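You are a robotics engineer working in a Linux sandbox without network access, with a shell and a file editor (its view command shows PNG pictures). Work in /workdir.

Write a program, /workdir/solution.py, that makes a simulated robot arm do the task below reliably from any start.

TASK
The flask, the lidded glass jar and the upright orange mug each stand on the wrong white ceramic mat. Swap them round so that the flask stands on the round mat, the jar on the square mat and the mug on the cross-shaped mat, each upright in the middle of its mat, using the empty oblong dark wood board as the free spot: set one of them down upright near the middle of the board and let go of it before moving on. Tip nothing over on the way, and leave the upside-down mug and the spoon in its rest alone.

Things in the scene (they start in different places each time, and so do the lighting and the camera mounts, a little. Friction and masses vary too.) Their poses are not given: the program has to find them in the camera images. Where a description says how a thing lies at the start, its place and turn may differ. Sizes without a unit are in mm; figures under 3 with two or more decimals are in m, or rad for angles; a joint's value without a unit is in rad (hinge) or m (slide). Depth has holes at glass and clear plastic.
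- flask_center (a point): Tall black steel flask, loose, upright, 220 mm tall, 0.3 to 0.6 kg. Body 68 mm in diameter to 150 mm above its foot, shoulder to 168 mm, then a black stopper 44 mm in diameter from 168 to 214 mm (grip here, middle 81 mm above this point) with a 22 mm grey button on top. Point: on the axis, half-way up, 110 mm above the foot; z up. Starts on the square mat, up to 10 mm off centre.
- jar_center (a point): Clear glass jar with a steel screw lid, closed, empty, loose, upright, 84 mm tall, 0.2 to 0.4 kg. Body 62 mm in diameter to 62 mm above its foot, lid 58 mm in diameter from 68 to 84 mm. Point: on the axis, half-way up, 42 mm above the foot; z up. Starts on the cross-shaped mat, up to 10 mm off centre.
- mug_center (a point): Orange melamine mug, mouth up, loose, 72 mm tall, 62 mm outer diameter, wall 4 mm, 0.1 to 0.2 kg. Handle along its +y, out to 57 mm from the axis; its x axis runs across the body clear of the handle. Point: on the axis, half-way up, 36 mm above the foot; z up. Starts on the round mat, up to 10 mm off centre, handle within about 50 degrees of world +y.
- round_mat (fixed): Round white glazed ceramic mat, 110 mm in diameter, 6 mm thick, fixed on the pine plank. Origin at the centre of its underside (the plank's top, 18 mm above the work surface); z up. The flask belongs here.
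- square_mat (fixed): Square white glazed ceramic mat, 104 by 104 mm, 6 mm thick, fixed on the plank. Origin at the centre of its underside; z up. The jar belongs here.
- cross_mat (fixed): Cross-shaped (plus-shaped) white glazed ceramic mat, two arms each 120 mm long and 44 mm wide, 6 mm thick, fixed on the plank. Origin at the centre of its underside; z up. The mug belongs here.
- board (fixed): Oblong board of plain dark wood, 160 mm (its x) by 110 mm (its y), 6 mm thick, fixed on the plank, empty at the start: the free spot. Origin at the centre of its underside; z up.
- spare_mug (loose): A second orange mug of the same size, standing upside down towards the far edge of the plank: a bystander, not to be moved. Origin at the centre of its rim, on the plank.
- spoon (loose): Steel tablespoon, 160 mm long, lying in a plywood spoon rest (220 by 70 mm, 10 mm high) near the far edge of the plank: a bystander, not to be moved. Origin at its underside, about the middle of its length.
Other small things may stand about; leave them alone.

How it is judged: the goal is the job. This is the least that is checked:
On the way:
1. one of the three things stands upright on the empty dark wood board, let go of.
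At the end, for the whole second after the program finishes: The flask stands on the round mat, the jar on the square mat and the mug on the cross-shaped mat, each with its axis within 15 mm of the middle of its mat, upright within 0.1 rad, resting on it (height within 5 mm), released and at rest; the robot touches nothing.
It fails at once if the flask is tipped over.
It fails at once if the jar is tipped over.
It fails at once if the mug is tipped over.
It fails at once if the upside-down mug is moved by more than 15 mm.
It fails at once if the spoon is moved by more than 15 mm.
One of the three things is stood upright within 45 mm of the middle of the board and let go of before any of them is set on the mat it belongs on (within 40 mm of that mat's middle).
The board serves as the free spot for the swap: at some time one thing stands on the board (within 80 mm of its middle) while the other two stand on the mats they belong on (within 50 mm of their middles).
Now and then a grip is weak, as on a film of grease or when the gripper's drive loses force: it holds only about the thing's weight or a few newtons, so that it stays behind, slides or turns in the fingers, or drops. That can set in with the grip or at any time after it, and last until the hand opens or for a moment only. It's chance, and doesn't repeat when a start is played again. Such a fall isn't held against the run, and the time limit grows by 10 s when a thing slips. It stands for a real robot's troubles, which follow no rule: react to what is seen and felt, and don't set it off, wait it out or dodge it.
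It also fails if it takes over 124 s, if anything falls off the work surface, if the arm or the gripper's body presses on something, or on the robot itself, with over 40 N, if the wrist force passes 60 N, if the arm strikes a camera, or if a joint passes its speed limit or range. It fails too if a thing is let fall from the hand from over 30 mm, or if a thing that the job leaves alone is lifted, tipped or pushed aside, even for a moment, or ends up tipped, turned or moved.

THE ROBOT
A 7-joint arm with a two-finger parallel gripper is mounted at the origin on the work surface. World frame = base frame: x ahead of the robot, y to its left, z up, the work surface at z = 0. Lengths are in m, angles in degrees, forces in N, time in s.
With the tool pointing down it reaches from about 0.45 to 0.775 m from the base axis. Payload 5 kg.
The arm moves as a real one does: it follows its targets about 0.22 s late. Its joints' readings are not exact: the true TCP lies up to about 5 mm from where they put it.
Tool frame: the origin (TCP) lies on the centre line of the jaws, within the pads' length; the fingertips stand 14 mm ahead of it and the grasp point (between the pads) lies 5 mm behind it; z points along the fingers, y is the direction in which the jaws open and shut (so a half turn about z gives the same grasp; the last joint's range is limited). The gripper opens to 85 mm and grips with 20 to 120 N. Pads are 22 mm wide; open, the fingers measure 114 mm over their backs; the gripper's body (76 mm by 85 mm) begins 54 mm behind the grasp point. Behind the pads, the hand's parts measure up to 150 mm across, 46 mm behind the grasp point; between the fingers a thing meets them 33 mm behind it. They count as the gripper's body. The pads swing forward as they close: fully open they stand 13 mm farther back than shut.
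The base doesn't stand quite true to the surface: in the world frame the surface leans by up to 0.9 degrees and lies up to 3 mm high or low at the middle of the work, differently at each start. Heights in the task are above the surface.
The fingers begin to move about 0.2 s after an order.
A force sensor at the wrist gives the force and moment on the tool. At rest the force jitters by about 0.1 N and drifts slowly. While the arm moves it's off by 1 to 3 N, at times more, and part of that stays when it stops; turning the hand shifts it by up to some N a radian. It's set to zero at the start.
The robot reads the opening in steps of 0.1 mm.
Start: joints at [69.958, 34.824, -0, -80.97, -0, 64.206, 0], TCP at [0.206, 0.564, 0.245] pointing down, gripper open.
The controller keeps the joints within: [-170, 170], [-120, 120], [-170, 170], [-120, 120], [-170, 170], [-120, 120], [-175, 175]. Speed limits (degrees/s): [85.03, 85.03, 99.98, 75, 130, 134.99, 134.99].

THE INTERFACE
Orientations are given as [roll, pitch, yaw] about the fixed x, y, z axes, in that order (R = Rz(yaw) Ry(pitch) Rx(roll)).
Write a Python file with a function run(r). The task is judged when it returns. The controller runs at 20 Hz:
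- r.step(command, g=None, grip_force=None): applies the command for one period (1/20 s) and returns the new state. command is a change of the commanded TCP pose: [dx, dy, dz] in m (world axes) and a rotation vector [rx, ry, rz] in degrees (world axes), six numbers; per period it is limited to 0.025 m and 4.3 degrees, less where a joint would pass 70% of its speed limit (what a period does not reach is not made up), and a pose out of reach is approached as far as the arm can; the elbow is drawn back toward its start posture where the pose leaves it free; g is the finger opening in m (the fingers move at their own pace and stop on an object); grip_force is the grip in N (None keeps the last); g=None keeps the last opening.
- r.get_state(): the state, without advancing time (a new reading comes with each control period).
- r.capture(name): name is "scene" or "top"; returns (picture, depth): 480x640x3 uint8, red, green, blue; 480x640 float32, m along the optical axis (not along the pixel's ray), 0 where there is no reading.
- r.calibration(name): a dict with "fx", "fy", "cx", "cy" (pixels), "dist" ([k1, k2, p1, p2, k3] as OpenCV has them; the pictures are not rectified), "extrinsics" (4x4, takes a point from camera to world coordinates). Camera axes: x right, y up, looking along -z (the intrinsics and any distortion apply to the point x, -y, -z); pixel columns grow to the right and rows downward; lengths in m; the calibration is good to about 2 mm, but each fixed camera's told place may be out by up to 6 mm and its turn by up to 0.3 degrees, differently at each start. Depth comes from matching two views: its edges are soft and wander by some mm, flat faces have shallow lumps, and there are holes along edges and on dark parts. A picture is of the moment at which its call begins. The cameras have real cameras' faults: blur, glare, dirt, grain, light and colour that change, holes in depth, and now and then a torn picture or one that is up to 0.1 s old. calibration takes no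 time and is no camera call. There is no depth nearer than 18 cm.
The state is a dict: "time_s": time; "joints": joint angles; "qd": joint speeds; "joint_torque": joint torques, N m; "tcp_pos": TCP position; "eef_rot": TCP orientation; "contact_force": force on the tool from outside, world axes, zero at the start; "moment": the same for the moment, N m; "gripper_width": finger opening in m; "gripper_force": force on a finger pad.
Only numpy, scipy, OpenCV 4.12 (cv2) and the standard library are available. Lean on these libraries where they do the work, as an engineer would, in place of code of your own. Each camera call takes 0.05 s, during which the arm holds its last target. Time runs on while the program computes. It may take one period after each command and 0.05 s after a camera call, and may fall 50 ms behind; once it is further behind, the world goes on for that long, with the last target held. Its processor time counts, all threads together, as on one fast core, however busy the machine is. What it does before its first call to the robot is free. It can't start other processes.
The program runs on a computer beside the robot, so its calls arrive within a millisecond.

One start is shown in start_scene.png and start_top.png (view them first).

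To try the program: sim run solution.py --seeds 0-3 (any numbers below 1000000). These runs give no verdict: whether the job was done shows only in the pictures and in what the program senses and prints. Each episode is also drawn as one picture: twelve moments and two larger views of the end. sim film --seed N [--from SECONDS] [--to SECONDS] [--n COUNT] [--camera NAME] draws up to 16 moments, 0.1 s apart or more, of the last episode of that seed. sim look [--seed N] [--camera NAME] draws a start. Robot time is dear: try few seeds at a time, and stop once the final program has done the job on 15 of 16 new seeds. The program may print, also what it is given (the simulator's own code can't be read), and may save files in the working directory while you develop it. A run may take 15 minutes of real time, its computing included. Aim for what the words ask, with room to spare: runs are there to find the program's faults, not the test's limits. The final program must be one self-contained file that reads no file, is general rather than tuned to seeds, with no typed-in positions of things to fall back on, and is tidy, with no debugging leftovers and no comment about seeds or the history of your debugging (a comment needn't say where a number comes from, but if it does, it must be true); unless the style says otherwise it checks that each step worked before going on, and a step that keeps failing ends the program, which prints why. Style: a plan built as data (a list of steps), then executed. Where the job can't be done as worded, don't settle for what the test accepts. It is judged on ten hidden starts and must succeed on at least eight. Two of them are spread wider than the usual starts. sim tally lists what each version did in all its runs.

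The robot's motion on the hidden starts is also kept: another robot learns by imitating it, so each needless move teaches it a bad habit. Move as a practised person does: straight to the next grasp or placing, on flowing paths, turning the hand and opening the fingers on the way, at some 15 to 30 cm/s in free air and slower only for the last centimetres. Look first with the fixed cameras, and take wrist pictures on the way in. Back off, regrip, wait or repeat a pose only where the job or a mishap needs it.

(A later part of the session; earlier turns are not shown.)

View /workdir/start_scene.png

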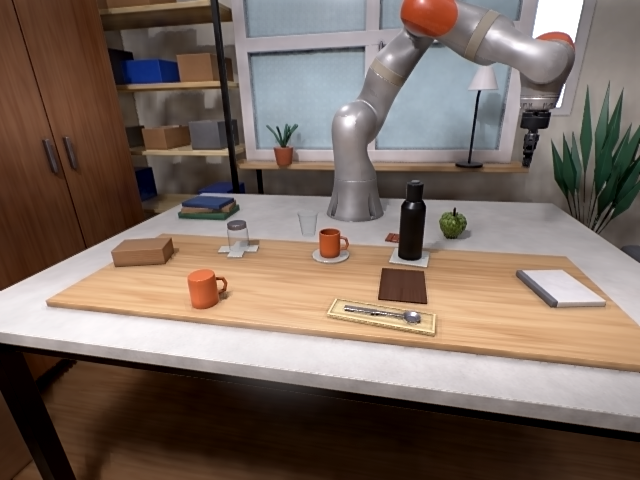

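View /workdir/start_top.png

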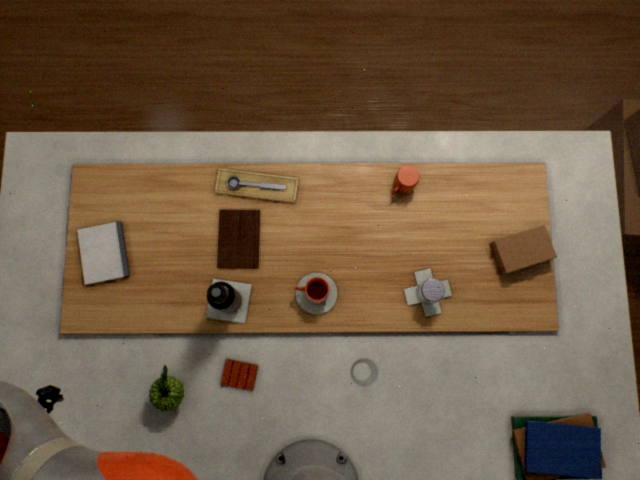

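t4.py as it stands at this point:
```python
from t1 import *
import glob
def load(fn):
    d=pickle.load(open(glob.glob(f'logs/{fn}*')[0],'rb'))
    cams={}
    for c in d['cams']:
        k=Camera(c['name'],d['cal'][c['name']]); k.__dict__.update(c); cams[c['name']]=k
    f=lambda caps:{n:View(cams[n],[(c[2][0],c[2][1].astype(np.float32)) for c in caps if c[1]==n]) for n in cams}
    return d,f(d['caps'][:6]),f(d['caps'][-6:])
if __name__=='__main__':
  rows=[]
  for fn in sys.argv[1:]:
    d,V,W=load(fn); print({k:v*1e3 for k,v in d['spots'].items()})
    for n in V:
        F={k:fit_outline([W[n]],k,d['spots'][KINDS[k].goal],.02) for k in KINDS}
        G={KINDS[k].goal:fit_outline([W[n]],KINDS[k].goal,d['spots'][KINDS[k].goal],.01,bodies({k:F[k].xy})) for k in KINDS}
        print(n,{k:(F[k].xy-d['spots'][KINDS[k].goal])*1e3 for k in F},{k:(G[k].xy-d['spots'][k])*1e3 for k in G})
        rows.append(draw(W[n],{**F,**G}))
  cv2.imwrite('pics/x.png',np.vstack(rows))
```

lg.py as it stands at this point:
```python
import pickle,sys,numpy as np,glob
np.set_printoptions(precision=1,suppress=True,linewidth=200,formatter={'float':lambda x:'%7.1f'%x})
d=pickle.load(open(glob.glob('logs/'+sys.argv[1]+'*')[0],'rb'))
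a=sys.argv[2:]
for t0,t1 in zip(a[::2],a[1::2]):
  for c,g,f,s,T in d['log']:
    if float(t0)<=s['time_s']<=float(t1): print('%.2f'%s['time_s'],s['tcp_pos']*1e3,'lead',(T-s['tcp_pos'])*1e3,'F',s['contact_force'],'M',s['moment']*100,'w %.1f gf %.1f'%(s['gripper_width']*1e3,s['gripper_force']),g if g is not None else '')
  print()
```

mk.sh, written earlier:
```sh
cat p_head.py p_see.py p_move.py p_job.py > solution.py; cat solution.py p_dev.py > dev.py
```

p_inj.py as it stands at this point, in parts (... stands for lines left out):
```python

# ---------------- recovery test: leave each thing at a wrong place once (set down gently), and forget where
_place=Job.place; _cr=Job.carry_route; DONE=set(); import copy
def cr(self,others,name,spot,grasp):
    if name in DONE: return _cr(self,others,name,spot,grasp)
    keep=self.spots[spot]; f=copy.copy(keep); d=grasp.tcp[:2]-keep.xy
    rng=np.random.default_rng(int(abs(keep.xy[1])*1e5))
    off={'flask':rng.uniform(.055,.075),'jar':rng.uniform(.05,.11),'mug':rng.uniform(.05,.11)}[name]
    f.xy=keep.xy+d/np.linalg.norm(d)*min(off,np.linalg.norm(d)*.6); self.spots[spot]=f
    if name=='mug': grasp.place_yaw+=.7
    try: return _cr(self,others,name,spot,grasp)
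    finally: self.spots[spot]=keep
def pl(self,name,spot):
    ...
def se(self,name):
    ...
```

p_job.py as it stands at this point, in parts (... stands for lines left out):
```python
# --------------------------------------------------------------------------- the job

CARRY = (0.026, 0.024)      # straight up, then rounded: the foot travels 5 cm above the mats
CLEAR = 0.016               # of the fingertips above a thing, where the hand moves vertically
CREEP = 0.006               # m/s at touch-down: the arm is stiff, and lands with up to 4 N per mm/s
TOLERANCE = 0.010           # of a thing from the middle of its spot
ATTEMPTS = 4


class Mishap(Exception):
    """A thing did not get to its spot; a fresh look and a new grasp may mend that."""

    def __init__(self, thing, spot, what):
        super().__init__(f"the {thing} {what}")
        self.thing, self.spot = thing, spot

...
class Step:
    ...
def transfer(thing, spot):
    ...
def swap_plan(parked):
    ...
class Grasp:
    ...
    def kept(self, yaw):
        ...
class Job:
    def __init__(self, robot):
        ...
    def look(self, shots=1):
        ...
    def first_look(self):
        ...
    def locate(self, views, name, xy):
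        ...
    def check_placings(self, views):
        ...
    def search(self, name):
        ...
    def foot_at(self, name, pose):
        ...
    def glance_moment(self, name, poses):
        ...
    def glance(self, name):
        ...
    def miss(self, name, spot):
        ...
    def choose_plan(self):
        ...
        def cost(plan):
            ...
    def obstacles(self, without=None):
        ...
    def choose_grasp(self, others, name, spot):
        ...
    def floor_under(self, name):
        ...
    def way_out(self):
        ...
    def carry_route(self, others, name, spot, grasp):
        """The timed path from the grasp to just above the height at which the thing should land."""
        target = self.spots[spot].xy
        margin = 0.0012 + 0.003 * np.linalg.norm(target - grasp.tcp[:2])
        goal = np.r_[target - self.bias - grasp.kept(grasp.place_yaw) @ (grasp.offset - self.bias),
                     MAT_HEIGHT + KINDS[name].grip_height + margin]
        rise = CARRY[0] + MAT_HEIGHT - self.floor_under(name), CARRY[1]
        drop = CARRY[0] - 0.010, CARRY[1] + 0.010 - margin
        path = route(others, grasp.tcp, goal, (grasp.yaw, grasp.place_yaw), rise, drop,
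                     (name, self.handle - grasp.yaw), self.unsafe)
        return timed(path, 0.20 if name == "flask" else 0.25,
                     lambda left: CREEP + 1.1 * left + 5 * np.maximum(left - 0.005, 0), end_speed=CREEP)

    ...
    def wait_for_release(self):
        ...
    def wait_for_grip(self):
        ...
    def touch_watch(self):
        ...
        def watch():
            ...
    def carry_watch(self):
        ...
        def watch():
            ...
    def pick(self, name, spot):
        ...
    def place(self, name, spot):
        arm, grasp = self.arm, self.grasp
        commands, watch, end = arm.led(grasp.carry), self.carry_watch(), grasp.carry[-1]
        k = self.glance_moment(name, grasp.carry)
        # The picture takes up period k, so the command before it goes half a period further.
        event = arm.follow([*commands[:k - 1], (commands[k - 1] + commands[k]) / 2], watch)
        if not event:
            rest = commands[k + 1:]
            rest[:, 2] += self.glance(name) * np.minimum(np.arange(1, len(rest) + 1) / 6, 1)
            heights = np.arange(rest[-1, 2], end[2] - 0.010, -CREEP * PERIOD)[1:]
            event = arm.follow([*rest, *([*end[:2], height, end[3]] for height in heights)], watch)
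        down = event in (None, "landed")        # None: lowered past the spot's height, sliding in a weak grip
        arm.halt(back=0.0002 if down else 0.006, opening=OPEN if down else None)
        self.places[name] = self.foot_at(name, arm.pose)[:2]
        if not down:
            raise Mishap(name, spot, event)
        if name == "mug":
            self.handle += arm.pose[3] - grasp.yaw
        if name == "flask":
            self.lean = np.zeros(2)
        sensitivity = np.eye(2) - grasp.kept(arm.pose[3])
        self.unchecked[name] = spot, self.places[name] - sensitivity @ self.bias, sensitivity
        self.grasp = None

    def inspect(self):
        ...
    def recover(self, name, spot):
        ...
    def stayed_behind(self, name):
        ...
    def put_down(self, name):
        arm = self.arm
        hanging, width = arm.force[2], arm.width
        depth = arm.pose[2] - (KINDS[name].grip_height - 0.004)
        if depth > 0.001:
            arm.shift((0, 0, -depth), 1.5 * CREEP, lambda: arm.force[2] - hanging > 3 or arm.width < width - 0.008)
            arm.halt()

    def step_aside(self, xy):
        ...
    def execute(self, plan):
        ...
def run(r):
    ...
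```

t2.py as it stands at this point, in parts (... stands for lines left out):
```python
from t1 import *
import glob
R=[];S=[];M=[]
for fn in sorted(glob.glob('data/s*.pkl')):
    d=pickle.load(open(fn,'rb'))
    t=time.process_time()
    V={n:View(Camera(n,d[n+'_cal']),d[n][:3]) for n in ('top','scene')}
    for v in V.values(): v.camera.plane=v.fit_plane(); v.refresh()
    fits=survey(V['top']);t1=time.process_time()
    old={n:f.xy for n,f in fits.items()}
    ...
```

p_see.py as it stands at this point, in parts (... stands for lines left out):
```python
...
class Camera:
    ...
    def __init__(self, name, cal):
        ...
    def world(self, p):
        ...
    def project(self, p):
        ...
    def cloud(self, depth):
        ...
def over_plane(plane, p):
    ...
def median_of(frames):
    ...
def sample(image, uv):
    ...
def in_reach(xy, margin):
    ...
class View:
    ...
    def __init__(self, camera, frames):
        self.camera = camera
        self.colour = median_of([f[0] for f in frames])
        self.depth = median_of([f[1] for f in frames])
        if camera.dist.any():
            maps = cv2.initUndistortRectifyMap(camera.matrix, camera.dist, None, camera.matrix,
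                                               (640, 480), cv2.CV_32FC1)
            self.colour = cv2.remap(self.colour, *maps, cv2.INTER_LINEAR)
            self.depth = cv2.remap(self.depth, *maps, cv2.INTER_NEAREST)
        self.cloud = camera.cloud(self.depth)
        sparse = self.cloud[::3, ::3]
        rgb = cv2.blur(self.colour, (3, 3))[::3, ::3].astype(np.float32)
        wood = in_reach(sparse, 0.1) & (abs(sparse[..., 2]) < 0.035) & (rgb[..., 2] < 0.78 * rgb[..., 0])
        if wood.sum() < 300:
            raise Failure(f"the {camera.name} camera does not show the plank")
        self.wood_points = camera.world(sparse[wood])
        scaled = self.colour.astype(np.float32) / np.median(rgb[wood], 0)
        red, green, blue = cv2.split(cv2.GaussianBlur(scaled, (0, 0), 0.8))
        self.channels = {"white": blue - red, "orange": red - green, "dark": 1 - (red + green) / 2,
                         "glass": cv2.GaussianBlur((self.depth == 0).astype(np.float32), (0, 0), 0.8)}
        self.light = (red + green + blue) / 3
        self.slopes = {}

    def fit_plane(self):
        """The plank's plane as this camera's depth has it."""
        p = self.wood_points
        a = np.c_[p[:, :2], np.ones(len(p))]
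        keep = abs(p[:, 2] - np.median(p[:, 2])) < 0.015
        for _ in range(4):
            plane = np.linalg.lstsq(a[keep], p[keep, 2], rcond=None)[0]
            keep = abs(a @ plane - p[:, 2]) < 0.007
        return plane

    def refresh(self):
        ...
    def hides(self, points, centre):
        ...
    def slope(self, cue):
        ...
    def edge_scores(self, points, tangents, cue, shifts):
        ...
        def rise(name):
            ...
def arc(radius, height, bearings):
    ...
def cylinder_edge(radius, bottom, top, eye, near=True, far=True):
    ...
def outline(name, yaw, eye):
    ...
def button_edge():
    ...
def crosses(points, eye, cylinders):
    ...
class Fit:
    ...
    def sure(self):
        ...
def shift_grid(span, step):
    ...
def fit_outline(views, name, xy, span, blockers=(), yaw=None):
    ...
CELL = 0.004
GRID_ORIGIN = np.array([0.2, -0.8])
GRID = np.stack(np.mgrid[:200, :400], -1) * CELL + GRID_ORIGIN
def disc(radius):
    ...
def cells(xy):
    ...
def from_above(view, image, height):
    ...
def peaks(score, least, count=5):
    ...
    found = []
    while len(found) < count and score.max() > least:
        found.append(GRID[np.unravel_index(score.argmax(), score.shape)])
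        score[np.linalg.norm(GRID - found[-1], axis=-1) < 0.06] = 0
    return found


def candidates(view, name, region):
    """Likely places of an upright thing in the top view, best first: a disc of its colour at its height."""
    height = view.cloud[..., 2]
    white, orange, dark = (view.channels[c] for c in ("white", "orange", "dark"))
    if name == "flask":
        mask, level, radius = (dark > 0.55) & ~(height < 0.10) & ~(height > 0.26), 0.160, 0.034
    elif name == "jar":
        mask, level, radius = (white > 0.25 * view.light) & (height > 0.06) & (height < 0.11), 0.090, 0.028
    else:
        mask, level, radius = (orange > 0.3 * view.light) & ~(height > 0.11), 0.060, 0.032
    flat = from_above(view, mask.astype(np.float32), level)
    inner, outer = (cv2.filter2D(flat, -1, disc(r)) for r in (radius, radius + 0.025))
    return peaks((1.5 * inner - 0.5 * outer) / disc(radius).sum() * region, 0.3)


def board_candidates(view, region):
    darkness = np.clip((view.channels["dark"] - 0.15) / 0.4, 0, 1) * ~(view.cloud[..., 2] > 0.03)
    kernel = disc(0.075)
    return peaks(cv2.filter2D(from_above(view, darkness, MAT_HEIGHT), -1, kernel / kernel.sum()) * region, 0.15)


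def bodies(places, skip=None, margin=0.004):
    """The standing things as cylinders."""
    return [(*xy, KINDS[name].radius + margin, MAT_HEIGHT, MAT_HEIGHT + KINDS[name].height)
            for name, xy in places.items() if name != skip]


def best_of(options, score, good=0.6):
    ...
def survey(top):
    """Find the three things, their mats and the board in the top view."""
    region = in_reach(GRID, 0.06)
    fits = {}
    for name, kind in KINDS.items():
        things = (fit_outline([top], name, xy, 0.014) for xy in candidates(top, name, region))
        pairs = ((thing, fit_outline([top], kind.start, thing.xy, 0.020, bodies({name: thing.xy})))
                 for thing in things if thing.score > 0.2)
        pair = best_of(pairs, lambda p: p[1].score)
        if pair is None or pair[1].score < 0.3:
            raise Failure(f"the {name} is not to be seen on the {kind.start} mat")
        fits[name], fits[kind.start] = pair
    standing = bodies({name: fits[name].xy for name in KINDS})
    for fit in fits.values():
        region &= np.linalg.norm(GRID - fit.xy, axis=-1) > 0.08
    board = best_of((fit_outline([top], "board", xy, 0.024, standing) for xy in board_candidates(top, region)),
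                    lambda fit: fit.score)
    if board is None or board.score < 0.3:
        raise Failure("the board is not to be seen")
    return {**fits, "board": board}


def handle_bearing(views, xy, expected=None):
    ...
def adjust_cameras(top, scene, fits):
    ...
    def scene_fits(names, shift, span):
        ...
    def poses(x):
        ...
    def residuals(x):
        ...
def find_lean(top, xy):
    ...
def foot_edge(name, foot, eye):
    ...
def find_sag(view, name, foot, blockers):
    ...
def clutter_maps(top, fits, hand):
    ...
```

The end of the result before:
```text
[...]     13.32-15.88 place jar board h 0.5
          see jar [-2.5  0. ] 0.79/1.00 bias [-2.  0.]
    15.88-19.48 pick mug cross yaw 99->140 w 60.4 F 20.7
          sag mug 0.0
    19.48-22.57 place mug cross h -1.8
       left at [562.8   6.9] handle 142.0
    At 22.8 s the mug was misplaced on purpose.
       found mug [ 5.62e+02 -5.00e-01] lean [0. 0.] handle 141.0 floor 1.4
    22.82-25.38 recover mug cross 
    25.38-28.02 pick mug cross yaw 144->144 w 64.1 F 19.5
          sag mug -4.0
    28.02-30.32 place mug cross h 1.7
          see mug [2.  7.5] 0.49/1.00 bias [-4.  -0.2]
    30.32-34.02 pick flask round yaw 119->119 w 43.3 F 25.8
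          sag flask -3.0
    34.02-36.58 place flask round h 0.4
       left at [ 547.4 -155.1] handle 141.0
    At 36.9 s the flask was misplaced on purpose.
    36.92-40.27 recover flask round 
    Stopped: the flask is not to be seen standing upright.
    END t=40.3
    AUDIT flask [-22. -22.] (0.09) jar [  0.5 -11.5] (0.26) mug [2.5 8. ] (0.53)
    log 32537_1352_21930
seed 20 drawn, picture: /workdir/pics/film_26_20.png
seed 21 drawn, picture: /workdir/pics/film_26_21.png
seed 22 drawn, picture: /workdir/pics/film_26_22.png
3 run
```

```bash
cd /workdir; cat > t5.py <<'E'
from t4 import *
rows=[]
for fn,xy in (('32919_2391',(.5976,.2478)),('36445_1902',(.6664,.0434)),('32537_1352',(.5474,-.1551))):
    d,V,W=load(fn); xy=np.array(xy); top=W['top']
    c=candidates(top,'flask',np.linalg.norm(GRID-xy,axis=-1)<.25); print('cand',[(x-xy)*1e3 for x in c])
    r=[]
    for n in W:
        f=fit_outline([W[n]],'flask',xy,.03); print(n,(f.xy-xy)*1e3,f.score,f.seen); r.append(draw(W[n],{'flask':f}))
    for x in c:
        f=fit_outline([top],'flask',x,.016); print('  ',(f.xy-xy)*1e3,f.score,find_lean(top,f.xy)*1e3)
    rows.append(np.hstack(r))
cv2.imwrite('pics/x.png',cv2.resize(np.vstack(rows),None,fx=2,fy=2))
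E
python3 t5.py
```

View /workdir/pics/x.png

```text
cand []
top [  1.  -31.5] 0.16909117017473493 1.0
scene [ 11.5 -30. ] 0.11213618516921997 1.0
cand []
top [-31.   27.5] 0.17937699726649692 1.0
scene [-32.    7.5] 0.09559241309762001 1.0
cand []
top [  5.5 -31.5] 0.07912280304091317 1.0
scene [  8. -17.] 0.05209611775353551 1.0
```

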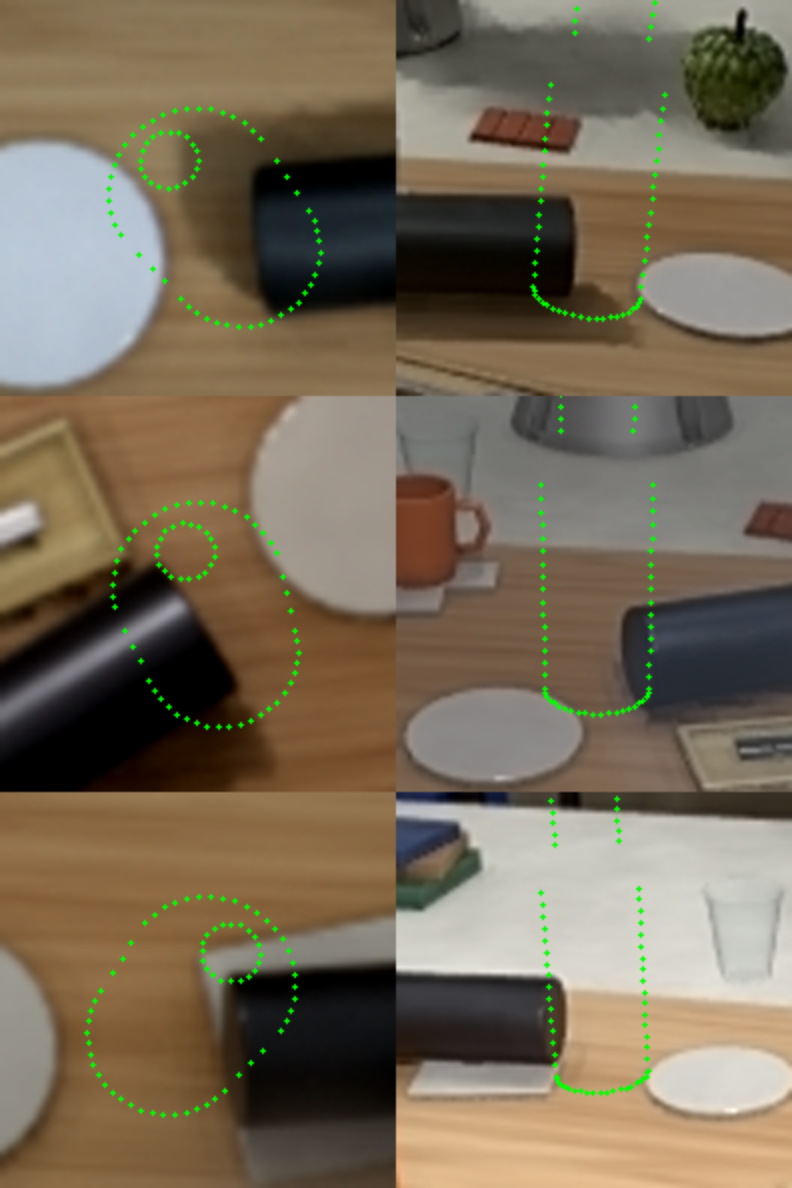

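```bash
cd /workdir; sed -i "s/rng.uniform(.055,.075)/.105/; s/^_place=Job.place; _cr=Job.carry_route; DONE=set()/_place=Job.place; _cr=Job.carry_route; DONE={'jar','mug'}/" p_inj.py; cat >> p_inj.py <<'E'
_cw=Job.carry_watch; LEFT=set(); _pl2=Job.place
def pl2(self,name,spot):
    self.fake=name not in LEFT; LEFT.add(name)
    if self.fake:
        self.arm.command(opening=self.grasp.width+.005)
        for _ in range(6): self.arm.command()
        return _place(self,name,spot)
    return _pl2(self,name,spot)
def cw(self):
    w=_cw(self)
    if not self.fake: return w
    return lambda: 'was left behind on purpose' if self.arm.position[2]-self.grasp.tcp[2]>.036 else None
Job.place=pl2; Job.carry_watch=cw
E
cat dev.py p_inj.py > inj.py; sim run inj.py --seeds 20,21
```

```text
seed 20: ran (61.52 s, 0.52 s of it while the program computed)
  peaks (forces smoothed over 0.04 s; joint_speed as a share of its limit): {'wrist_N': 19.75, 'joint_speed': 0.53}
  printed:
    0.45-3.80 pick mug board yaw 65->65 w 60.1 F 23.3
    4.15-4.75 place mug board h 42.6
    At 4.8 s the mug was left behind on purpose.
          see mug [ 7.5 -8.5] 0.44/0.80 bias [-2.  0.]
       found mug [603.5 296. ] lean [0. 0.] handle 72.0 floor 6.0
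    4.75-8.05 recover mug board 
    8.05-10.93 pick mug board yaw 73->73 w 60.5 F 22.2
          sag mug 1.0
    10.93-16.28 place mug board h 3.5
          see mug [0.5 2. ] 0.50/0.77 bias [-2.  0.]
    16.28-19.73 pick flask round yaw 73->73 w 43.3 F 25.9
    20.08-20.68 place flask round h 45.5
    At 20.7 s the flask was left behind on purpose.
          see flask [-4.  0.] 0.82/1.00 bias [-2.1  0. ]
    20.68-21.68 recover flask round 
    21.68-23.53 pick flask round yaw 73->73 w 43.3 F 26.1
          sag flask -2.0
    23.53-28.23 place flask round h -4.4
       left at [601.2 202. ] handle 72.0
    At 28.6 s the flask was misplaced on purpose.
       found flask [597.5 201. ] lean [ 0. -1.] handle 72.0 floor 0.0
    28.58-31.08 recover flask round 
    31.08-33.84 pick flask round yaw 97->97 w 43.4 F 25.6
          sag flask -2.0
    33.84-36.34 place flask round h 0.8
          see flask [0. 2.] 0.63/1.00 bias [-2.1  0. ]
    36.34-39.84 pick jar square yaw 97->97 w 61.3 F 19.0
    40.19-40.79 place jar square h 46.3
    At 40.8 s the jar was left behind on purpose.
          see jar [-2.  0.] 0.81/0.83 bias [-2.1  0.1]
    40.79-41.59 recover jar square 
    41.59-43.39 pick jar square yaw 97->97 w 61.3 F 19.0
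          sag jar -1.0
    43.39-46.54 place jar square h 0.0
          see jar [-1.  1.] 0.71/1.00 bias [-2.1  0.1]
    46.54-49.59 pick mug cross yaw 72->72 w 60.1 F 23.5
          sag mug -5.0
    49.59-53.44 place mug cross h 1.4
          see mug [-2.5 -2. ] 0.54/1.00 bias [-2.5 -0.4]
    53.44-54.84 inspect 
    Done. Off the middle: flask 2 mm, jar 2 mm, mug 3 mm.
    END t=54.8
    AUDIT flask [0.5 2.5] (0.68) jar [-1.5  1. ] (0.61) mug [-1.5 -2. ] (0.63)
    log 32919_2391_22061
seed 21: ran (63.65 s, 0.5 s of it while the program computed)
  peaks (forces smoothed over 0.04 s; joint_speed as a share of its limit): {'wrist_N': 35.47, 'joint_speed': 0.51}
  printed:
    0.47-4.83 pick jar board yaw 70->70 w 61.1 F 19.2
    5.18-5.78 place jar board h 46.6
    At 5.8 s the jar was left behind on purpose.
          see jar [0.  1.5] 0.72/0.94 bias [-2.  0.]
    5.78-6.53 recover jar board 
    6.53-8.45 pick jar board yaw 70->70 w 61.1 F 19.0
          sag jar 1.0
    8.45-11.45 place jar board h 1.0
          see jar [0.5 0.5] 0.74/1.00 bias [-2.  0.]
    11.45-14.70 pick mug cross yaw 60->60 w 60.4 F 22.3
    15.05-15.65 place mug cross h 46.6
    At 15.7 s the mug was left behind on purpose.
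          see mug [-4.  1.] 0.40/0.84 bias [-1.8 -0.1]
    15.65-16.40 recover mug cross 
    16.40-18.20 pick mug cross yaw 60->60 w 60.3 F 23.0
          sag mug 1.0
    18.20-21.30 place mug cross h 0.9
          see mug [-0.5  1. ] 0.55/1.00 bias [-1.8 -0.1]
    21.30-25.15 pick flask round yaw 60->60 w 43.3 F 26.1
    25.50-26.10 place flask round h 46.2
    At 26.1 s the flask was left behind on purpose.
          see flask [-4.5  0. ] 0.71/1.00 bias [-2.   0.4]
    26.10-27.10 recover flask round 
    27.10-28.95 pick flask round yaw 60->60 w 43.3 F 26.0
          sag flask -1.0
    28.95-33.00 place flask round h -4.0
       left at [642.   83.8] handle 57.0
    At 33.4 s the flask was misplaced on purpose.
       found flask [639.   86.5] lean [2. 0.] handle 57.0 floor 0.0
    33.35-35.90 recover flask round 
    35.90-38.66 pick flask round yaw 85->85 w 43.3 F 26.4
    38.66-39.21 place flask round h 38.9
    At 39.2 s the flask slipped out of the fingers.
          see flask [7.  0.5] 0.66/1.00 bias [-2.   0.4]
       found flask [639.  86.] lean [2. 0.] handle 57.0 floor 0.0
    39.21-42.76 recover flask round 
    42.76-45.62 pick flask round yaw 112->112 w 43.3 F 26.9
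          sag flask -2.0
    45.62-48.17 place flask round h 0.5
          see flask [1. 1.] 0.68/1.00 bias [-2.   0.4]
    48.17-51.77 pick jar square yaw 112->112 w 61.2 F 20.6
          sag jar -1.0
    51.77-56.58 place jar square h -0.8
          see jar [-0.5  0.5] 0.69/1.00 bias [-1.9  0.6]
    56.58-57.98 inspect 
    Done. Off the middle: flask 1 mm, jar 1 mm, mug 1 mm.
    END t=58.0
    AUDIT flask [1.5 1.5] (0.68) jar [3.  3.5] (0.66) mug [0. 1.] (0.62)
    log 36445_1902_22081
seed 20 drawn, picture: /workdir/pics/film_28_20.png
seed 21 drawn, picture: /workdir/pics/film_28_21.png
2 run
```

```bash
cd /workdir; python3 lg.py 36445_1902_22081 38.4 40.1 | cut -c1-175;  python3 lg.py 32919_2391_22061 3.4 4.3 | cut -c1-175; cat > pk.py <<'E'
import pickle,sys,glob,numpy as np
for fn in sorted(glob.glob('logs/*'),key=lambda f:f[-9:])[-int(sys.argv[1]):]:
    d=pickle.load(open(fn,'rb')); L=d['log']
    F=np.array([np.linalg.norm(l[3]['contact_force']) for l in L]); t=np.array([l[3]['time_s'] for l in L])
    P=np.array([l[3]['tcp_pos'] for l in L]); v=np.linalg.norm(np.diff(P,axis=0),axis=1)/np.diff(t)
    rest=v<.0015; err=np.array([np.linalg.norm((l[4]-l[3]['tcp_pos'])[:2]) for l in L])[1:]
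    print(fn,'Fmax %.0f at %.2f'%(F.max(),t[F.argmax()]),'vmax %.2f'%v.max(),'median rest err %.2f mm'%(1e3*np.median(err[rest])),'gaps',[round(x,2) for x in np.diff(t) if x>.11])
E
python3 pk.py 2
```

```text
38.41 [  644.8    87.0   214.5] lead [    0.1    -0.1    -0.0] F [    0.3    -0.0    -0.2] M [    0.5    -1.2     0.5] w 72.8 gf 0.0 
38.46 [  644.8    87.0   214.4] lead [    0.1    -0.1    -0.0] F [    0.3     0.0    -0.2] M [    1.2    -0.8     0.9] w 65.8 gf 0.0 
38.51 [  644.8    87.0   214.4] lead [    0.1    -0.1    -0.0] F [    0.3    -0.0    -0.1] M [    0.8    -1.0     1.2] w 58.6 gf 0.0 
38.56 [  644.8    87.0   214.4] lead [    0.1    -0.1    -0.0] F [    0.4     0.1    -0.1] M [    0.6    -1.7     0.8] w 51.2 gf 0.0 
38.61 [  644.9    87.0   214.4] lead [    0.1    -0.1    -0.0] F [    1.4    -0.3    10.3] M [  -11.6   -38.6     2.0] w 43.6 gf 11.5 
38.66 [  644.9    87.0   214.6] lead [   -0.0    -0.1    -0.1] F [    0.3    -0.1     2.5] M [   -4.5    -7.9     2.1] w 43.3 gf 26.4 
38.71 [  644.9    87.0   214.6] lead [   -0.0    -0.1     2.6] F [    0.3    -0.2     2.5] M [   -4.5    -7.7     1.2] w 43.3 gf 26.5 
38.76 [  644.9    87.0   214.6] lead [    0.1    -0.0     5.3] F [    1.1    -0.0    -5.0] M [    0.4   -28.1     1.7] w 43.3 gf 26.0 
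38.81 [  644.7    87.0   215.2] lead [    0.3    -0.0    11.1] F [    0.1    -0.0    -3.0] M [    0.5    -0.3     0.1] w 43.3 gf 26.2 
38.86 [  644.7    87.0   216.6] lead [    0.4     0.0    18.2] F [    0.3    -0.1    -3.2] M [   -1.3    -1.9     1.1] w 43.3 gf 25.7 
38.91 [  644.7    87.0   219.5] lead [    0.5     0.0    25.7] F [   -0.3    -0.5    -3.5] M [   -0.9    -2.2     0.2] w 43.2 gf 25.7 
38.96 [  644.8    87.0   224.0] lead [    0.7    -0.2    31.8] F [   -0.6     0.0    -3.5] M [   -1.0     2.7     0.9] w 43.2 gf 25.7 
39.01 [  644.9    87.0   230.2] lead [    1.3    -1.3    34.3] F [    0.1     1.2    -3.7] M [   -1.0     6.5     0.5] w 43.0 gf 25.7 
39.06 [  645.2    86.9   237.7] lead [    2.5    -3.4    32.3] F [   -0.8     0.7    -2.6] M [   -0.9     8.9    -0.3] w 42.6 gf 25.6 
39.11 [  645.6    86.6   245.8] lead [    4.2    -6.7    26.9] F [   -0.6     1.1    -1.6] M [   12.2    10.6    -0.3] w 41.4 gf 25.0 
39.16 [  646.4    85.7   253.4] lead [    6.5   -11.0    19.7] F [   -0.6     1.0     1.1] M [    4.0     1.3     2.1] w 33.8 gf 0.0 
39.21 [  647.6    84.0   259.6] lead [   -1.1     1.7    -0.3] F [   -0.7     0.6     1.6] M [    4.6     1.2     0.6] w 25.8 gf 0.0 
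39.26 [  648.8    82.2   263.5] lead [   -2.3     3.6    -4.2] F [    1.9    -1.9     4.0] M [  -12.4    -8.4     0.2] w 17.8 gf 0.0 
39.31 [  648.8    82.2   263.9] lead [   -2.3     3.5    -4.5] F [    0.4    -0.5     1.0] M [   -2.8    -3.9     0.1] w 9.7 gf 0.0 
39.36 [  648.1    83.1   262.8] lead [   -1.7     2.7    -3.5] F [   -0.3     0.0    -0.5] M [    1.6    -1.5     1.0] w 1.7 gf 0.0 
39.41 [  647.6    84.0   261.8] lead [   -1.1     1.8    -2.4] F [   -0.2     0.1    -0.5] M [    1.8    -1.0     0.6] w 0.0 gf 0.0 
39.46 [  647.2    84.6   261.0] lead [   -0.7     1.1    -1.6] F [   -0.2     0.3    -0.3] M [    0.8    -0.5     0.7] w 0.0 gf 0.0 
39.51 [  646.9    85.0   260.4] lead [   -0.4     0.7    -1.1] F [    0.1     0.0    -0.5] M [    1.7    -1.8     0.7] w 0.0 gf 0.0 
39.56 [  646.7    85.3   260.0] lead [   -0.2     0.4    -0.7] F [   -0.1    -0.0    -0.0] M [    0.5    -0.7     0.9] w 0.0 gf 0.0 
39.61 [  646.6    85.5   259.8] lead [   -0.1     0.2    -0.4] F [    0.1    -0.0    -0.1] M [    0.5    -2.0     0.3] w 0.0 gf 0.0 
39.66 [  646.5    85.6   259.6] lead [   -0.1     0.1    -0.3] F [    0.1    -0.1    -0.0] M [    0.4    -2.0    -0.2] w 0.0 gf 0.0 
39.71 [  646.5    85.7   259.5] lead [   -0.0     0.1    -0.2] F [   -0.0     0.2    -0.1] M [   -0.1    -1.3    -0.1] w 0.0 gf 0.0 
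39.76 [  646.5    85.7   259.5] lead [    0.0     0.0    -0.1] F [    0.1     0.0     0.0] M [   -0.2    -1.0    -0.1] w 0.0 gf 0.0 
39.81 [  646.4    85.8   259.4] lead [    0.0    -0.0     0.0] F [    0.0     0.3     0.1] M [   -0.4    -1.0    -0.4] w 0.0 gf 0.0 0.085
39.96 [  646.4    85.8   259.4] lead [    0.0    -0.1     0.1] F [   -0.0     0.1     0.3] M [   -0.2    -1.3     0.5] w 0.0 gf 0.0 0.085
40.01 [  646.4    85.8   259.4] lead [    0.0    -0.1     0.1] F [    0.2     0.1    -0.0] M [   -0.7    -1.1    -0.2] w 5.9 gf 0.0 0.085
40.06 [  646.4    85.8   259.4] lead [    0.0    -0.1     0.1] F [    0.1     0.2     0.2] M [   -0.2    -1.4     0.2] w 13.3 gf 0.0 0.085

3.40 [  594.4   305.6    67.9] lead [    0.0     0.0    -0.5] F [    0.2     0.1     0.2] M [    0.4    -0.2     1.2] w 85.4 gf 0.0 0.0
3.45 [  594.4   305.6    67.6] lead [    0.0     0.0    -0.3] F [    0.3     0.0     0.4] M [    0.9     0.3     1.3] w 85.4 gf 0.0 
3.50 [  594.4   305.6    67.5] lead [    0.0     0.0    -0.2] F [    0.1     0.0     0.5] M [    1.0    -0.8     0.8] w 85.4 gf 0.0 
3.55 [  594.4   305.6    67.5] lead [    0.0     0.0    -0.1] F [   -0.1     0.3     0.4] M [    1.0    -0.4     0.2] w 85.4 gf 0.0 
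3.60 [  594.4   305.6    67.4] lead [   -0.0     0.0    -0.1] F [    0.4     0.1     0.5] M [    0.8    -0.3     0.6] w 79.9 gf 0.0 
3.65 [  594.4   305.6    67.4] lead [    0.0     0.0    -0.0] F [    0.3     0.2     0.5] M [    0.4    -0.5     0.4] w 73.2 gf 0.0 
3.70 [  594.4   305.6    67.4] lead [   -0.0     0.0    -0.0] F [    3.2    -0.5     1.0] M [   -4.7   -20.9     0.4] w 66.3 gf 0.1 
3.75 [  594.5   305.6    67.4] lead [   -0.0     0.0    -0.1] F [   -2.3    -0.9     9.8] M [  -18.5    51.8     0.3] w 60.3 gf 20.0 
3.80 [  594.5   305.7    67.5] lead [   -0.1    -0.1    -0.1] F [    0.7     0.2     3.9] M [    5.5    -0.1     1.1] w 60.1 gf 23.3 
3.85 [  594.5   305.7    67.5] lead [   -0.1    -0.1    -0.1] F [    0.4     0.1     3.5] M [    2.2     0.7     0.4] w 60.1 gf 23.2 0.065137
3.90 [  594.5   305.7    67.5] lead [   -0.1    -0.1    -0.1] F [    0.3    -0.0     3.5] M [    3.0     0.8     0.3] w 60.1 gf 23.2 
3.95 [  594.5   305.7    67.5] lead [   -0.1    -0.1    -0.1] F [    0.3     0.1     3.8] M [    2.6     0.8     0.6] w 60.1 gf 23.2 
4.00 [  594.5   305.7    67.5] lead [   -0.1    -0.1    -0.1] F [    0.2     0.1     3.7] M [    2.7     1.3     1.2] w 60.1 gf 23.2 
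4.05 [  594.5   305.7    67.4] lead [   -0.0    -0.0    -0.1] F [    0.3     0.1     0.4] M [    0.9    -0.2    -0.2] w 64.7 gf 0.0 
4.10 [  594.4   305.6    67.4] lead [   -0.0    -0.0    -0.0] F [    0.1    -0.2     0.2] M [   -0.1    -0.3     0.6] w 65.1 gf 0.0 
4.15 [  594.4   305.6    67.4] lead [   -0.0    -0.0    -0.0] F [    0.1    -0.0     0.4] M [    0.4    -0.4     0.2] w 65.1 gf 0.0 
4.20 [  594.4   305.6    67.4] lead [   -0.0     0.0     2.7] F [    0.2    -0.0     0.3] M [    0.9     0.3     0.5] w 65.1 gf 0.0 
4.25 [  594.4   305.6    67.5] lead [   -0.0     0.1     5.4] F [    0.4    -0.0    -0.0] M [    0.2    -0.1     0.6] w 65.1 gf 0.0 
4.30 [  594.3   305.6    68.2] lead [   -0.0     0.2    11.0] F [    0.3     0.1    -0.4] M [    0.6    -0.1     0.3] w 65.1 gf 0.0 

logs/32919_2391_22061.pkl Fmax 21 at 53.49 vmax 0.29 median rest err 0.10 mm gaps [np.float64(0.15), np.float64(0.43), np.float64(0.15), np.float64(0.15), np.float64(0.41), np.float64(0.15), np.float64(0.15), np.float64(0.15), np.float64(0.15)]
logs/36445_1902_22081.pkl Fmax 38 at 21.35 vmax 0.29 median rest err 0.11 mm gaps [np.float64(0.22), np.float64(0.15), np.float64(0.15), np.float64(0.15), np.float64(0.15), np.float64(0.41), np.float64(0.15), np.float64(0.42), np.float64(0.15), np.float64(0.15)]
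```

```bash
cd /workdir; python3 lg.py 36445_1902_22081 20.5 21.6 | cut -c1-175
```

```text
20.50 [  473.9  -106.1    80.1] lead [   -0.1    -0.1    -2.2] F [    0.2    -0.3    -1.7] M [   -0.2    -1.6     0.6] w 60.3 gf 22.4 
20.55 [  473.9  -106.1    79.6] lead [   -0.1    -0.1    -2.0] F [    0.3    -0.3    -1.4] M [    0.4    -1.1     0.9] w 60.3 gf 22.4 
20.60 [  473.9  -106.2    79.0] lead [   -0.1    -0.1    -1.9] F [    0.6    -0.2    -1.6] M [    0.6    -0.4     1.6] w 60.3 gf 22.4 
20.65 [  473.9  -106.2    78.5] lead [   -0.1    -0.1    -1.7] F [    0.2    -0.1    -1.8] M [    0.0    -1.6     0.7] w 60.3 gf 22.4 
20.70 [  473.9  -106.2    78.1] lead [   -0.1    -0.1    -1.6] F [    0.3    -0.0    -1.5] M [   -0.0    -0.9     0.4] w 60.3 gf 22.4 
20.75 [  473.9  -106.2    77.7] lead [   -0.1    -0.1    -1.5] F [    0.3    -0.2    -1.5] M [    0.4    -0.5     0.8] w 60.3 gf 22.4 
20.80 [  473.9  -106.2    77.3] lead [   -0.1    -0.1    -1.5] F [    0.4    -0.2    -1.4] M [    0.5    -0.8     1.0] w 60.3 gf 22.4 
20.85 [  473.9  -106.2    76.9] lead [   -0.1    -0.1    -1.4] F [    0.4    -0.0    -1.4] M [    0.1    -0.7     0.9] w 60.3 gf 22.4 
20.90 [  473.9  -106.2    76.5] lead [   -0.1    -0.1    -1.3] F [    0.2    -0.4    -1.2] M [    0.2    -0.8     0.7] w 60.3 gf 22.4 
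20.95 [  473.9  -106.2    76.2] lead [   -0.1    -0.1    -1.3] F [    0.2    -0.4    -1.3] M [   -0.4    -0.0     0.9] w 60.3 gf 22.4 
21.00 [  473.9  -106.2    75.9] lead [   -0.1    -0.1    -1.3] F [    0.4     0.1    -1.5] M [   -0.8    -0.3     0.5] w 60.3 gf 22.4 
21.05 [  473.9  -106.2    75.5] lead [   -0.1    -0.1    -1.2] F [    0.4     0.2    -1.4] M [   -0.2    -0.3     0.7] w 60.3 gf 22.4 
21.10 [  473.9  -106.2    75.2] lead [   -0.1    -0.1    -1.2] F [    0.5     0.1    -1.3] M [   -0.6    -0.4     0.1] w 60.3 gf 22.4 
21.15 [  473.9  -106.2    74.9] lead [   -0.1    -0.1    -1.2] F [    0.4     0.1    -1.3] M [   -0.1     0.4     0.3] w 60.3 gf 22.4 
21.20 [  473.9  -106.2    74.6] lead [   -0.1    -0.1    -1.2] F [    0.3     0.2    -0.0] M [    5.4    -2.2     0.2] w 60.3 gf 22.5 
21.25 [  473.9  -106.1    74.5] lead [   -0.1    -0.1    -1.4] F [   -4.5     2.0    20.8] M [   18.2    95.5    -3.6] w 60.3 gf 24.5 
21.30 [  473.9  -106.1    74.4] lead [   -0.0     0.0     0.3] F [   -7.6     3.1    34.4] M [   34.9   166.2    -6.2] w 60.3 gf 25.8 0.085
21.35 [  473.9  -106.1    74.4] lead [   -0.0     0.0     0.3] F [   -8.9     2.8    36.5] M [   33.3   188.5    -6.1] w 60.3 gf 26.2 0.085
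21.40 [  474.0  -106.1    74.5] lead [   -0.1    -0.0     0.2] F [   -4.9     1.3    22.1] M [    7.9   101.6    -2.4] w 60.3 gf 24.7 0.085
21.45 [  474.1  -106.1    74.5] lead [   -0.2    -0.0     0.2] F [   -2.9     0.7    13.4] M [   -3.0    62.4    -1.9] w 60.3 gf 23.9 0.085
21.50 [  474.1  -106.1    74.4] lead [   -0.2    -0.0     0.2] F [   -0.0     0.0     0.1] M [   -0.2     0.7     0.1] w 66.1 gf 0.0 0.085
21.55 [  474.0  -106.1    74.5] lead [   -0.1    -0.0     2.9] F [    0.1     0.0     0.0] M [   -1.1    -0.6    -0.1] w 73.0 gf 0.0 
21.60 [  474.0  -106.1    74.7] lead [   -0.1    -0.1     5.6] F [    0.2     0.1    -0.5] M [   -1.1    -1.5     0.0] w 79.6 gf 0.0
```

```bash
cd /workdir; python3 - <<'E'
def sub(f,a,b):
    s=open(f).read(); assert a in s,(f,a); open(f,'w').write(s.replace(a,b))
sub('p_job.py',"CREEP = 0.006               # m/s at touch-down: the arm is stiff, and lands with up to 4 N per mm/s\n","")
sub('p_job.py','''class Mishap(''','''def creep_speed(xy):
    """The speed for touching down.  The arm is stiff, most of all near its base, so this is slow."""
    return 0.0055 * min(np.hypot(xy[0], xy[1]) / 0.6, 1.1) ** 1.5


class Mishap(''')
sub('p_job.py','''        return timed(path, 0.20 if name == "flask" else 0.25,
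                     lambda left: CREEP + 1.1 * left + 5 * np.maximum(left - 0.005, 0), end_speed=CREEP)''','''        creep = creep_speed(target)
        return timed(path, 0.20 if name == "flask" else 0.25,
                     lambda left: creep * (1 + left / 0.005) + 6 * np.maximum(left - 0.004, 0), end_speed=creep)''')
sub('p_job.py',"-CREEP * PERIOD","-creep_speed(end) * PERIOD")
sub('p_job.py',"            arm.shift((0, 0, -depth), 1.5 * CREEP, lambda","            arm.shift((0, 0, -depth), 1.5 * creep_speed(arm.pose),\n                      lambda")
E
sh mk.sh; cat > t6.py <<'E'
import pickle,glob,numpy as np,cv2,solution as S
from multiprocessing import Pool
def starts():
    seen=set()
    for fn in sorted(glob.glob('data/s*.pkl')+glob.glob('logs/*')):
        try: d=pickle.load(open(fn,'rb'))
        except Exception: continue
        if 'caps' in d: d={'cal':d['cal'],**{n:[(c[2][0],c[2][1].astype(np.float32)) for c in d['caps'][:6] if c[1]==n] for n in d['cal']}}
        else: d={'cal':{n:d[n+'_cal'] for n in('top','scene')},'top':d['top'][:3],'scene':d['scene'][:3]}
        k=round(d['cal']['top']['extrinsics'][0,3],6)
        if k not in seen: seen.add(k); yield fn,d
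st=pickle.load(open('data/s0.pkl','rb'))['state']
class R:
    def __init__(s,d,f): s.d=d;s.f=f;s.i=0
    def calibration(s,n): return s.d['cal'][n]
    def get_state(s): return st
    def capture(s,n):
        s.i+=1; c,z=s.d[n][(s.i//2)%3]
        return np.clip(s.f(c.astype(np.float32)),0,255).astype(np.uint8),z
rng=np.random.default_rng(0)
v,u=np.mgrid[:480,:640]
def glare(c):
    a=.55*np.exp(-((u-330)**2+(v-270)**2)/2/70**2)[...,None]; return c*(1-a)+230*a
P={'dark':lambda c:c*.45+rng.normal(0,5,c.shape),'bright':lambda c:c*1.5,'blue':lambda c:c*[.85,1,1.2],'warm':lambda c:c*[1.15,1,.8],
   'noise':lambda c:c+rng.normal(0,12,c.shape),'blur':lambda c:cv2.GaussianBlur(c,(0,0),1.3),'glare':glare,'shade':lambda c:c*(1-.5*np.exp(-((u-260)/70.)**2))[...,None]}
def res(j): return np.array([*j.places.values(),*[f.xy for f in j.spots.values()]]),j.handle
def one(x):
    fn,d=x; j=S.Job(R(d,lambda c:c)); a,h=res(j); o=fn[5:15].ljust(10)+' h%4.0f'%np.degrees(h)
    for k,f in P.items():
        try: b,g=res(S.Job(R(d,f))); e=np.linalg.norm(a-b,axis=1); o+=' %s %.1f%s%s'%(k,e.max()*1e3,'(%d)'%e.argmax() if e.max()>.004 else '',' H%.0f'%np.degrees(g-h) if abs(g-h)>.2 else '')
        except S.Failure as e: o+=' %s FAIL[%s]'%(k,e)
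    return o
with Pool(4) as p:
    for o in p.imap(one,starts()): print(o)
E
OMP_NUM_THREADS=1 python3 t6.py
```

```text
s0.pkl     h  81 dark 1.1 bright 0.9 blue FAIL[the scene camera does not show the plank] warm 2.9 noise 1.3 blur 1.4 glare FAIL[the flask is not to be seen on the square mat] shade 0.8
s1.pkl     h 135 dark 0.6 bright 0.3 blue FAIL[the scene camera does not show the plank] warm 4.5(6) noise 1.3 blur 2.2 glare FAIL[the flask is not to be seen on the square mat] shade 0.3
s2.pkl     h  51 dark 1.3 bright 0.9 blue 1.4 warm 2.6 noise 0.9 blur 0.7 glare FAIL[the mug is not to be seen on the round mat] shade 0.7
s3.pkl     h 108 dark 0.8 bright 0.9 blue 2.5 warm 0.6 noise 1.2 blur 0.6 glare FAIL[the flask is not to be seen on the square mat] shade 0.5
s4.pkl     h  60 dark 0.8 bright 0.6 blue FAIL[the scene camera does not show the plank] warm 4.3(3) noise 1.3 blur 1.2 glare FAIL[the flask is not to be seen on the square mat] shade 0.5
s5.pkl     h  54 dark 1.1 bright 0.9 blue FAIL[the top camera does not show the plank] warm 0.4 noise 1.1 blur 1.0 glare FAIL[the flask is not to be seen on the square mat] shade 0.3
s6.pkl     h  81 dark 0.7 bright 0.8 blue FAIL[the scene camera does not show the plank] warm 4.3(5) noise 0.3 blur 0.8 glare FAIL[the flask is not to be seen on the square mat] shade 0.0
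s7.pkl     h  78 dark 1.2 bright 0.0 blue 1.6 warm 1.6 noise 0.5 blur 1.7 glare FAIL[the flask is not to be seen on the square mat] shade 0.4
30874_816_ h  51 dark 0.3 bright FAIL[the flask is not to be seen on the square mat] blue FAIL[the flask is not to be seen on the square mat] warm 0.6 noise 0.7 blur 0.8 glare FAIL[the flask is not to be seen on the square mat] shade 0.4
31430_2258 h 111 dark 1.0 bright 0.3 blue 3.2 warm 3.4 noise 1.4 H-18 blur 0.8 glare FAIL[the mug is not to be seen on the round mat] shade 1.0
31501_1014 h  60 dark 1.4 bright 2.0 blue FAIL[the scene camera does not show the plank] warm 2.0 noise 1.7 blur 1.2 glare FAIL[the flask is not to be seen on the square mat] shade 0.6
32537_1352 h 102 dark 1.1 bright 1.1 blue 1.0 warm 3.5 noise 0.9 blur 0.8 glare FAIL[the mug is not to be seen on the round mat] shade 0.1
32582_2073 h  87 dark 0.9 bright 1.3 blue FAIL[the scene camera does not show the plank] warm 3.0 noise 0.7 blur 1.5 glare FAIL[the board is not to be seen] shade 0.5
32919_2391 h  63 dark 0.6 bright 0.3 blue 0.7 warm 2.9 noise 0.5 blur 0.6 glare FAIL[the flask is not to be seen on the square mat] shade 1.1
33125_59_2 h  78 dark 0.7 bright 0.2 blue 1.1 warm 2.6 noise 0.7 blur 1.0 glare FAIL[the mug is not to be seen on the round mat] shade 0.4
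34391_1514 h 102 dark 0.6 bright 1.6 blue FAIL[the scene camera does not show the plank] warm 3.1 noise 1.8 blur 1.1 glare FAIL[the flask is not to be seen on the square mat] shade 0.5
35961_1747 h  63 dark 0.4 bright 0.8 blue FAIL[the scene camera does not show the plank] warm 4.2(4) noise 0.6 blur 0.4 glare FAIL[the flask is not to be seen on the square mat] shade 0.4
36445_1902 h  57 dark 0.4 bright 0.2 blue FAIL[the scene camera does not show the plank] warm 4.6(4) noise 3.2 blur 0.8 glare FAIL[the mug is not to be seen on the round mat] shade 0.3
36456_2693 h  87 dark 0.5 bright 0.2 blue 2.5 warm 3.1 noise 0.9 blur 0.7 glare FAIL[the mug is not to be seen on the round mat] shade 0.3
```

```bash
cd /workdir; python3 - <<'E'
s=open('p_see.py').read()
a=s.index("        wood = in_reach(");b=s.index("        self.wood_points")
s=s[:a]+'''        level = in_reach(sparse, 0.1) & (abs(sparse[..., 2]) < 0.035)
        middle = level & in_reach(sparse, 0.0) & (sparse[..., 0] > REACH[0])        # mostly plank
        if middle.sum() < 200:
            raise Failure(f"the {camera.name} camera does not show the plank")
        blueness = (rgb[..., 2] + 1) / (rgb[..., 0] + rgb[..., 2] + 2)
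        wood = level & (abs(blueness - np.median(blueness[middle])) < 0.05)
'''+s[b:]
a=s.index("def candidates(");b=s.index("def bodies")
s=s[:a]+'''def candidates(view, name, region):
    """Likely places of an upright thing or the board in the top view, best first.

    Each is a disc that stands out from its surroundings by its height or colour.
    """
    height = view.cloud[..., 2]
    orange, dark = view.channels["orange"] / (view.light + 0.1), view.channels["dark"]
    if name == "flask":
        mark, level, radius = ((height > 0.12) & (height < 0.26)) | (np.isnan(height) & (dark > 0.5)), 0.160, 0.034
    elif name == "jar":
        mark, level, radius = (height > 0.06) & (height < 0.11) & (orange < 0.1), 0.090, 0.028
    elif name == "mug":
        mark, level, radius = np.clip(2 * orange, -0.6, 1) * ~(height > 0.11), 0.060, 0.032
    else:
        mark, level, radius = np.clip(1.5 * dark, -0.3, 1) * ~(height > 0.03), MAT_HEIGHT, 0.072
    flat = from_above(view, mark.astype(np.float32), level)
    inner, outer = disc(radius), disc(radius + 0.025)
    inside, overall = cv2.filter2D(flat, -1, inner), cv2.filter2D(flat, -1, outer)
    return peaks((inside / inner.sum() - (overall - inside) / (outer.sum() - inner.sum())) * region, 0.08)


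'''+s[b:]
s=s.replace("board_candidates(top, region)),","candidates(top, \"board\", region)),")
open('p_see.py','w').write(s)
E
sh mk.sh; OMP_NUM_THREADS=1 python3 t6.py
```

```text
s0.pkl     h  81 dark 1.0 bright 0.9 blue 0.5 warm 0.1 noise 1.2 blur 1.5 glare 0.8 shade 0.9
s1.pkl     h 135 dark 0.8 bright 0.6 blue 0.3 warm 0.1 noise 1.3 blur 2.0 glare 1.0 shade 0.4
s2.pkl     h  51 dark 1.3 bright 0.8 blue 0.4 warm 0.2 noise 1.1 blur 0.6 glare FAIL[the mug is not to be seen on the round mat] shade 0.7
s3.pkl     h 108 dark 1.0 bright 0.2 blue 0.1 warm 0.3 noise 1.2 blur 0.5 glare 0.9 shade 0.4
s4.pkl     h  60 dark 0.8 bright 0.7 blue 0.5 warm 0.6 noise 0.8 blur 0.6 glare 0.7 shade 0.9
s5.pkl     h  51 dark 0.8 bright 0.7 blue 0.0 warm 0.3 noise 0.7 blur 1.0 glare 0.8 shade 0.1
s6.pkl     h  81 dark 0.4 bright 0.4 blue 0.3 warm 0.1 noise 0.2 blur 0.6 glare 0.7 shade 0.3
s7.pkl     h  78 dark 1.3 bright 0.4 blue 0.4 warm 0.6 noise 0.6 blur 1.1 glare 0.5 shade 0.6
30874_816_ h  51 dark 0.2 bright 4.4(6) blue 0.8 warm 0.5 noise 0.8 blur 0.7 glare 0.5 shade 0.3
31430_2258 h 108 dark 0.6 bright 0.5 blue 0.7 warm 0.8 noise 1.3 H-12 blur 0.9 glare 1.1 shade 0.5
31501_1014 h  60 dark 1.4 bright 2.4 blue 0.2 warm 2.0 noise 1.8 blur 0.8 glare 0.9 shade 0.4
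32537_1352 h 102 dark 1.2 bright 0.2 blue 0.1 warm 0.1 noise 1.0 blur 0.9 glare FAIL[the mug is not to be seen on the round mat] shade 0.1
32582_2073 h  87 dark 1.1 bright 1.3 blue 0.2 warm 0.2 noise 0.7 blur 1.2 glare 1.0 shade 0.5
32919_2391 h  63 dark 0.8 bright 0.5 blue 0.6 warm 0.6 noise 0.5 blur 0.9 glare 0.8 shade 1.1
33125_59_2 h  78 dark 0.8 bright 0.6 blue 0.5 warm 0.1 noise 0.6 blur 1.4 glare 0.8 shade 0.3
34391_1514 h 102 dark 0.5 bright 0.6 blue 0.4 warm 0.3 noise 2.1 blur 1.5 glare 0.3 shade 0.4
35961_1747 h  63 dark 0.6 bright 1.2 blue 0.2 warm 0.5 noise 0.5 blur 0.6 glare 0.5 shade 0.3
36445_1902 h  57 dark 0.6 bright 0.0 blue 0.1 warm 0.1 noise 2.9 blur 1.0 glare 1.2 shade 0.6
36456_2693 h  87 dark 0.4 bright 0.5 blue 0.0 warm 0.5 noise 0.6 blur 1.0 glare 0.8 shade 0.5
```

```bash
cd /workdir; sed -i 's/for thing in things if thing.score > 0.2)/for thing in things if thing.score > 0.12)/; s/if pair is None or pair\[1\].score < 0.3:/if pair is None or pair[1].score < 0.25:/' p_see.py; sh mk.sh; export OMP_NUM_THREADS=1; python3 t6.py | grep -E "FAIL|\("; cat > t7.py <<'E'
import pickle,numpy as np,cv2,solution as S,types
from multiprocessing import Pool
src=open('fake.py').read(); exec(src[:src.index('M=[]')])
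S.Job.glance=lambda s,n:0.; S.Job.look=lambda s,n=1:None
d=pickle.load(open('data/s0.pkl','rb'))
def one(seed):
    g=np.random.default_rng(seed)
    while True:
        P=np.c_[g.uniform(.44,.70,4),g.uniform(-.46,.46,4)]; sp=np.array([g.uniform(.68,.82),g.uniform(-.4,.4)])
        D=np.linalg.norm(P[:,None]-P,axis=-1)+np.eye(4); r=np.linalg.norm(P,axis=1)
        if D.min()>.135 and r.min()>.46 and r.max()<.76 and np.linalg.norm(P-sp,axis=1).min()>.12: break
    F=Fake(d); j=S.Job.__new__(S.Job); j.robot=F; j.cameras=[S.Camera(n,d[n+'_cal']) for n in('top','scene')]
    j.arm=S.Arm(F,np.array([0,0,.018])); j.spots={n:S.Fit(p) for n,p in zip(S.SPOTS,P)}
    j.places={n:j.spots[k.start].xy+g.uniform(-.007,.007,2) for n,k in S.KINDS.items()}
    j.lean=np.zeros(2); j.handle=np.pi/2+g.uniform(-1.1,1.1); G=S.GRID
    j.clutter=(.078*(np.linalg.norm(G-sp,axis=-1)<.042)+.05*((abs(G[...,0]-.6)<.05)&(G[...,1]<-.53)&(G[...,1]>-.68))).astype(np.float32)
    j.unsafe=(G[...,0]<.44)|(G[...,0]>.75); j.bias=np.zeros(2); j.unchecked={}; j.grasp=None; j.over=None
    gaps=[];hs=[];det=[]; rt=S.route
    def route(o,a,b,y,ri,dr,load=None,u=None):
        p=rt(o,a,b,y,ri,dr,load,u); m=np.minimum(np.linalg.norm(p[:,:2]-a[:2],axis=1),np.linalg.norm(p[:,:2]-b[:2],axis=1))>(-1 if load else .012)
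        gaps.append(o.hand_gap(p[m,:3],p[m,3],load).min())
        if load: hs.append(p[:,2].max()-a[2])
        r=np.hypot(p[:,0],p[:,1]); det.append((r.min(),r.max(),abs(S.joint_angles(p)[:,4]).max()*57.3,np.linalg.norm(np.diff(p[:,:2],axis=0),axis=1).sum()/np.linalg.norm(a[:2]-b[:2])))
        return p
    S.route=route
    try: pl=j.choose_plan(); j.execute(pl)
    except S.Failure as e: return seed,str(e)
    finally: S.route=rt
    det=np.array(det)
    return seed,min(gaps)*1e3,max(hs)*1e3,det[:,0].min()*1e3,det[:,1].max()*1e3,det[:,2].max(),det[:,3].max()*100,pl[0].thing=='flask'
with Pool(4) as p: R=p.map(one,range(300))
print([r for r in R if len(r)==2]); A=np.array([r for r in R if len(r)>2],float)
np.set_printoptions(precision=0,suppress=True)
print('gap height rmin rmax j7 detour%'); print(np.percentile(A[:,1:7],[0,2,10,50,90,98,100],axis=0),A[:,7].sum())
E
python3 t7.py
```

```text
s2.pkl     h  51 dark 1.3 bright 0.8 blue 0.4 warm 0.2 noise 1.1 blur 0.6 glare FAIL[the mug is not to be seen on the round mat] shade 0.7
30874_816_ h  51 dark 0.2 bright 4.4(6) blue 0.8 warm 0.5 noise 0.8 blur 0.7 glare 0.5 shade 0.3
32537_1352 h 102 dark 1.2 bright 0.2 blue 0.1 warm 0.1 noise 1.0 blur 0.9 glare FAIL[the mug is not to be seen on the round mat] shade 0.1
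[]
gap height rmin rmax j7 detour%
[[  5.  50. 449. 636.  34. 100.]
 [  9.  50. 451. 645.  57. 100.]
 [ 15.  50. 455. 669.  73. 102.]
 [ 26.  50. 475. 716. 113. 110.]
 [ 36. 119. 518. 753. 143. 128.]
 [ 42. 119. 540. 760. 145. 138.]
 [ 58. 259. 569. 768. 148. 175.]] 0.0
```

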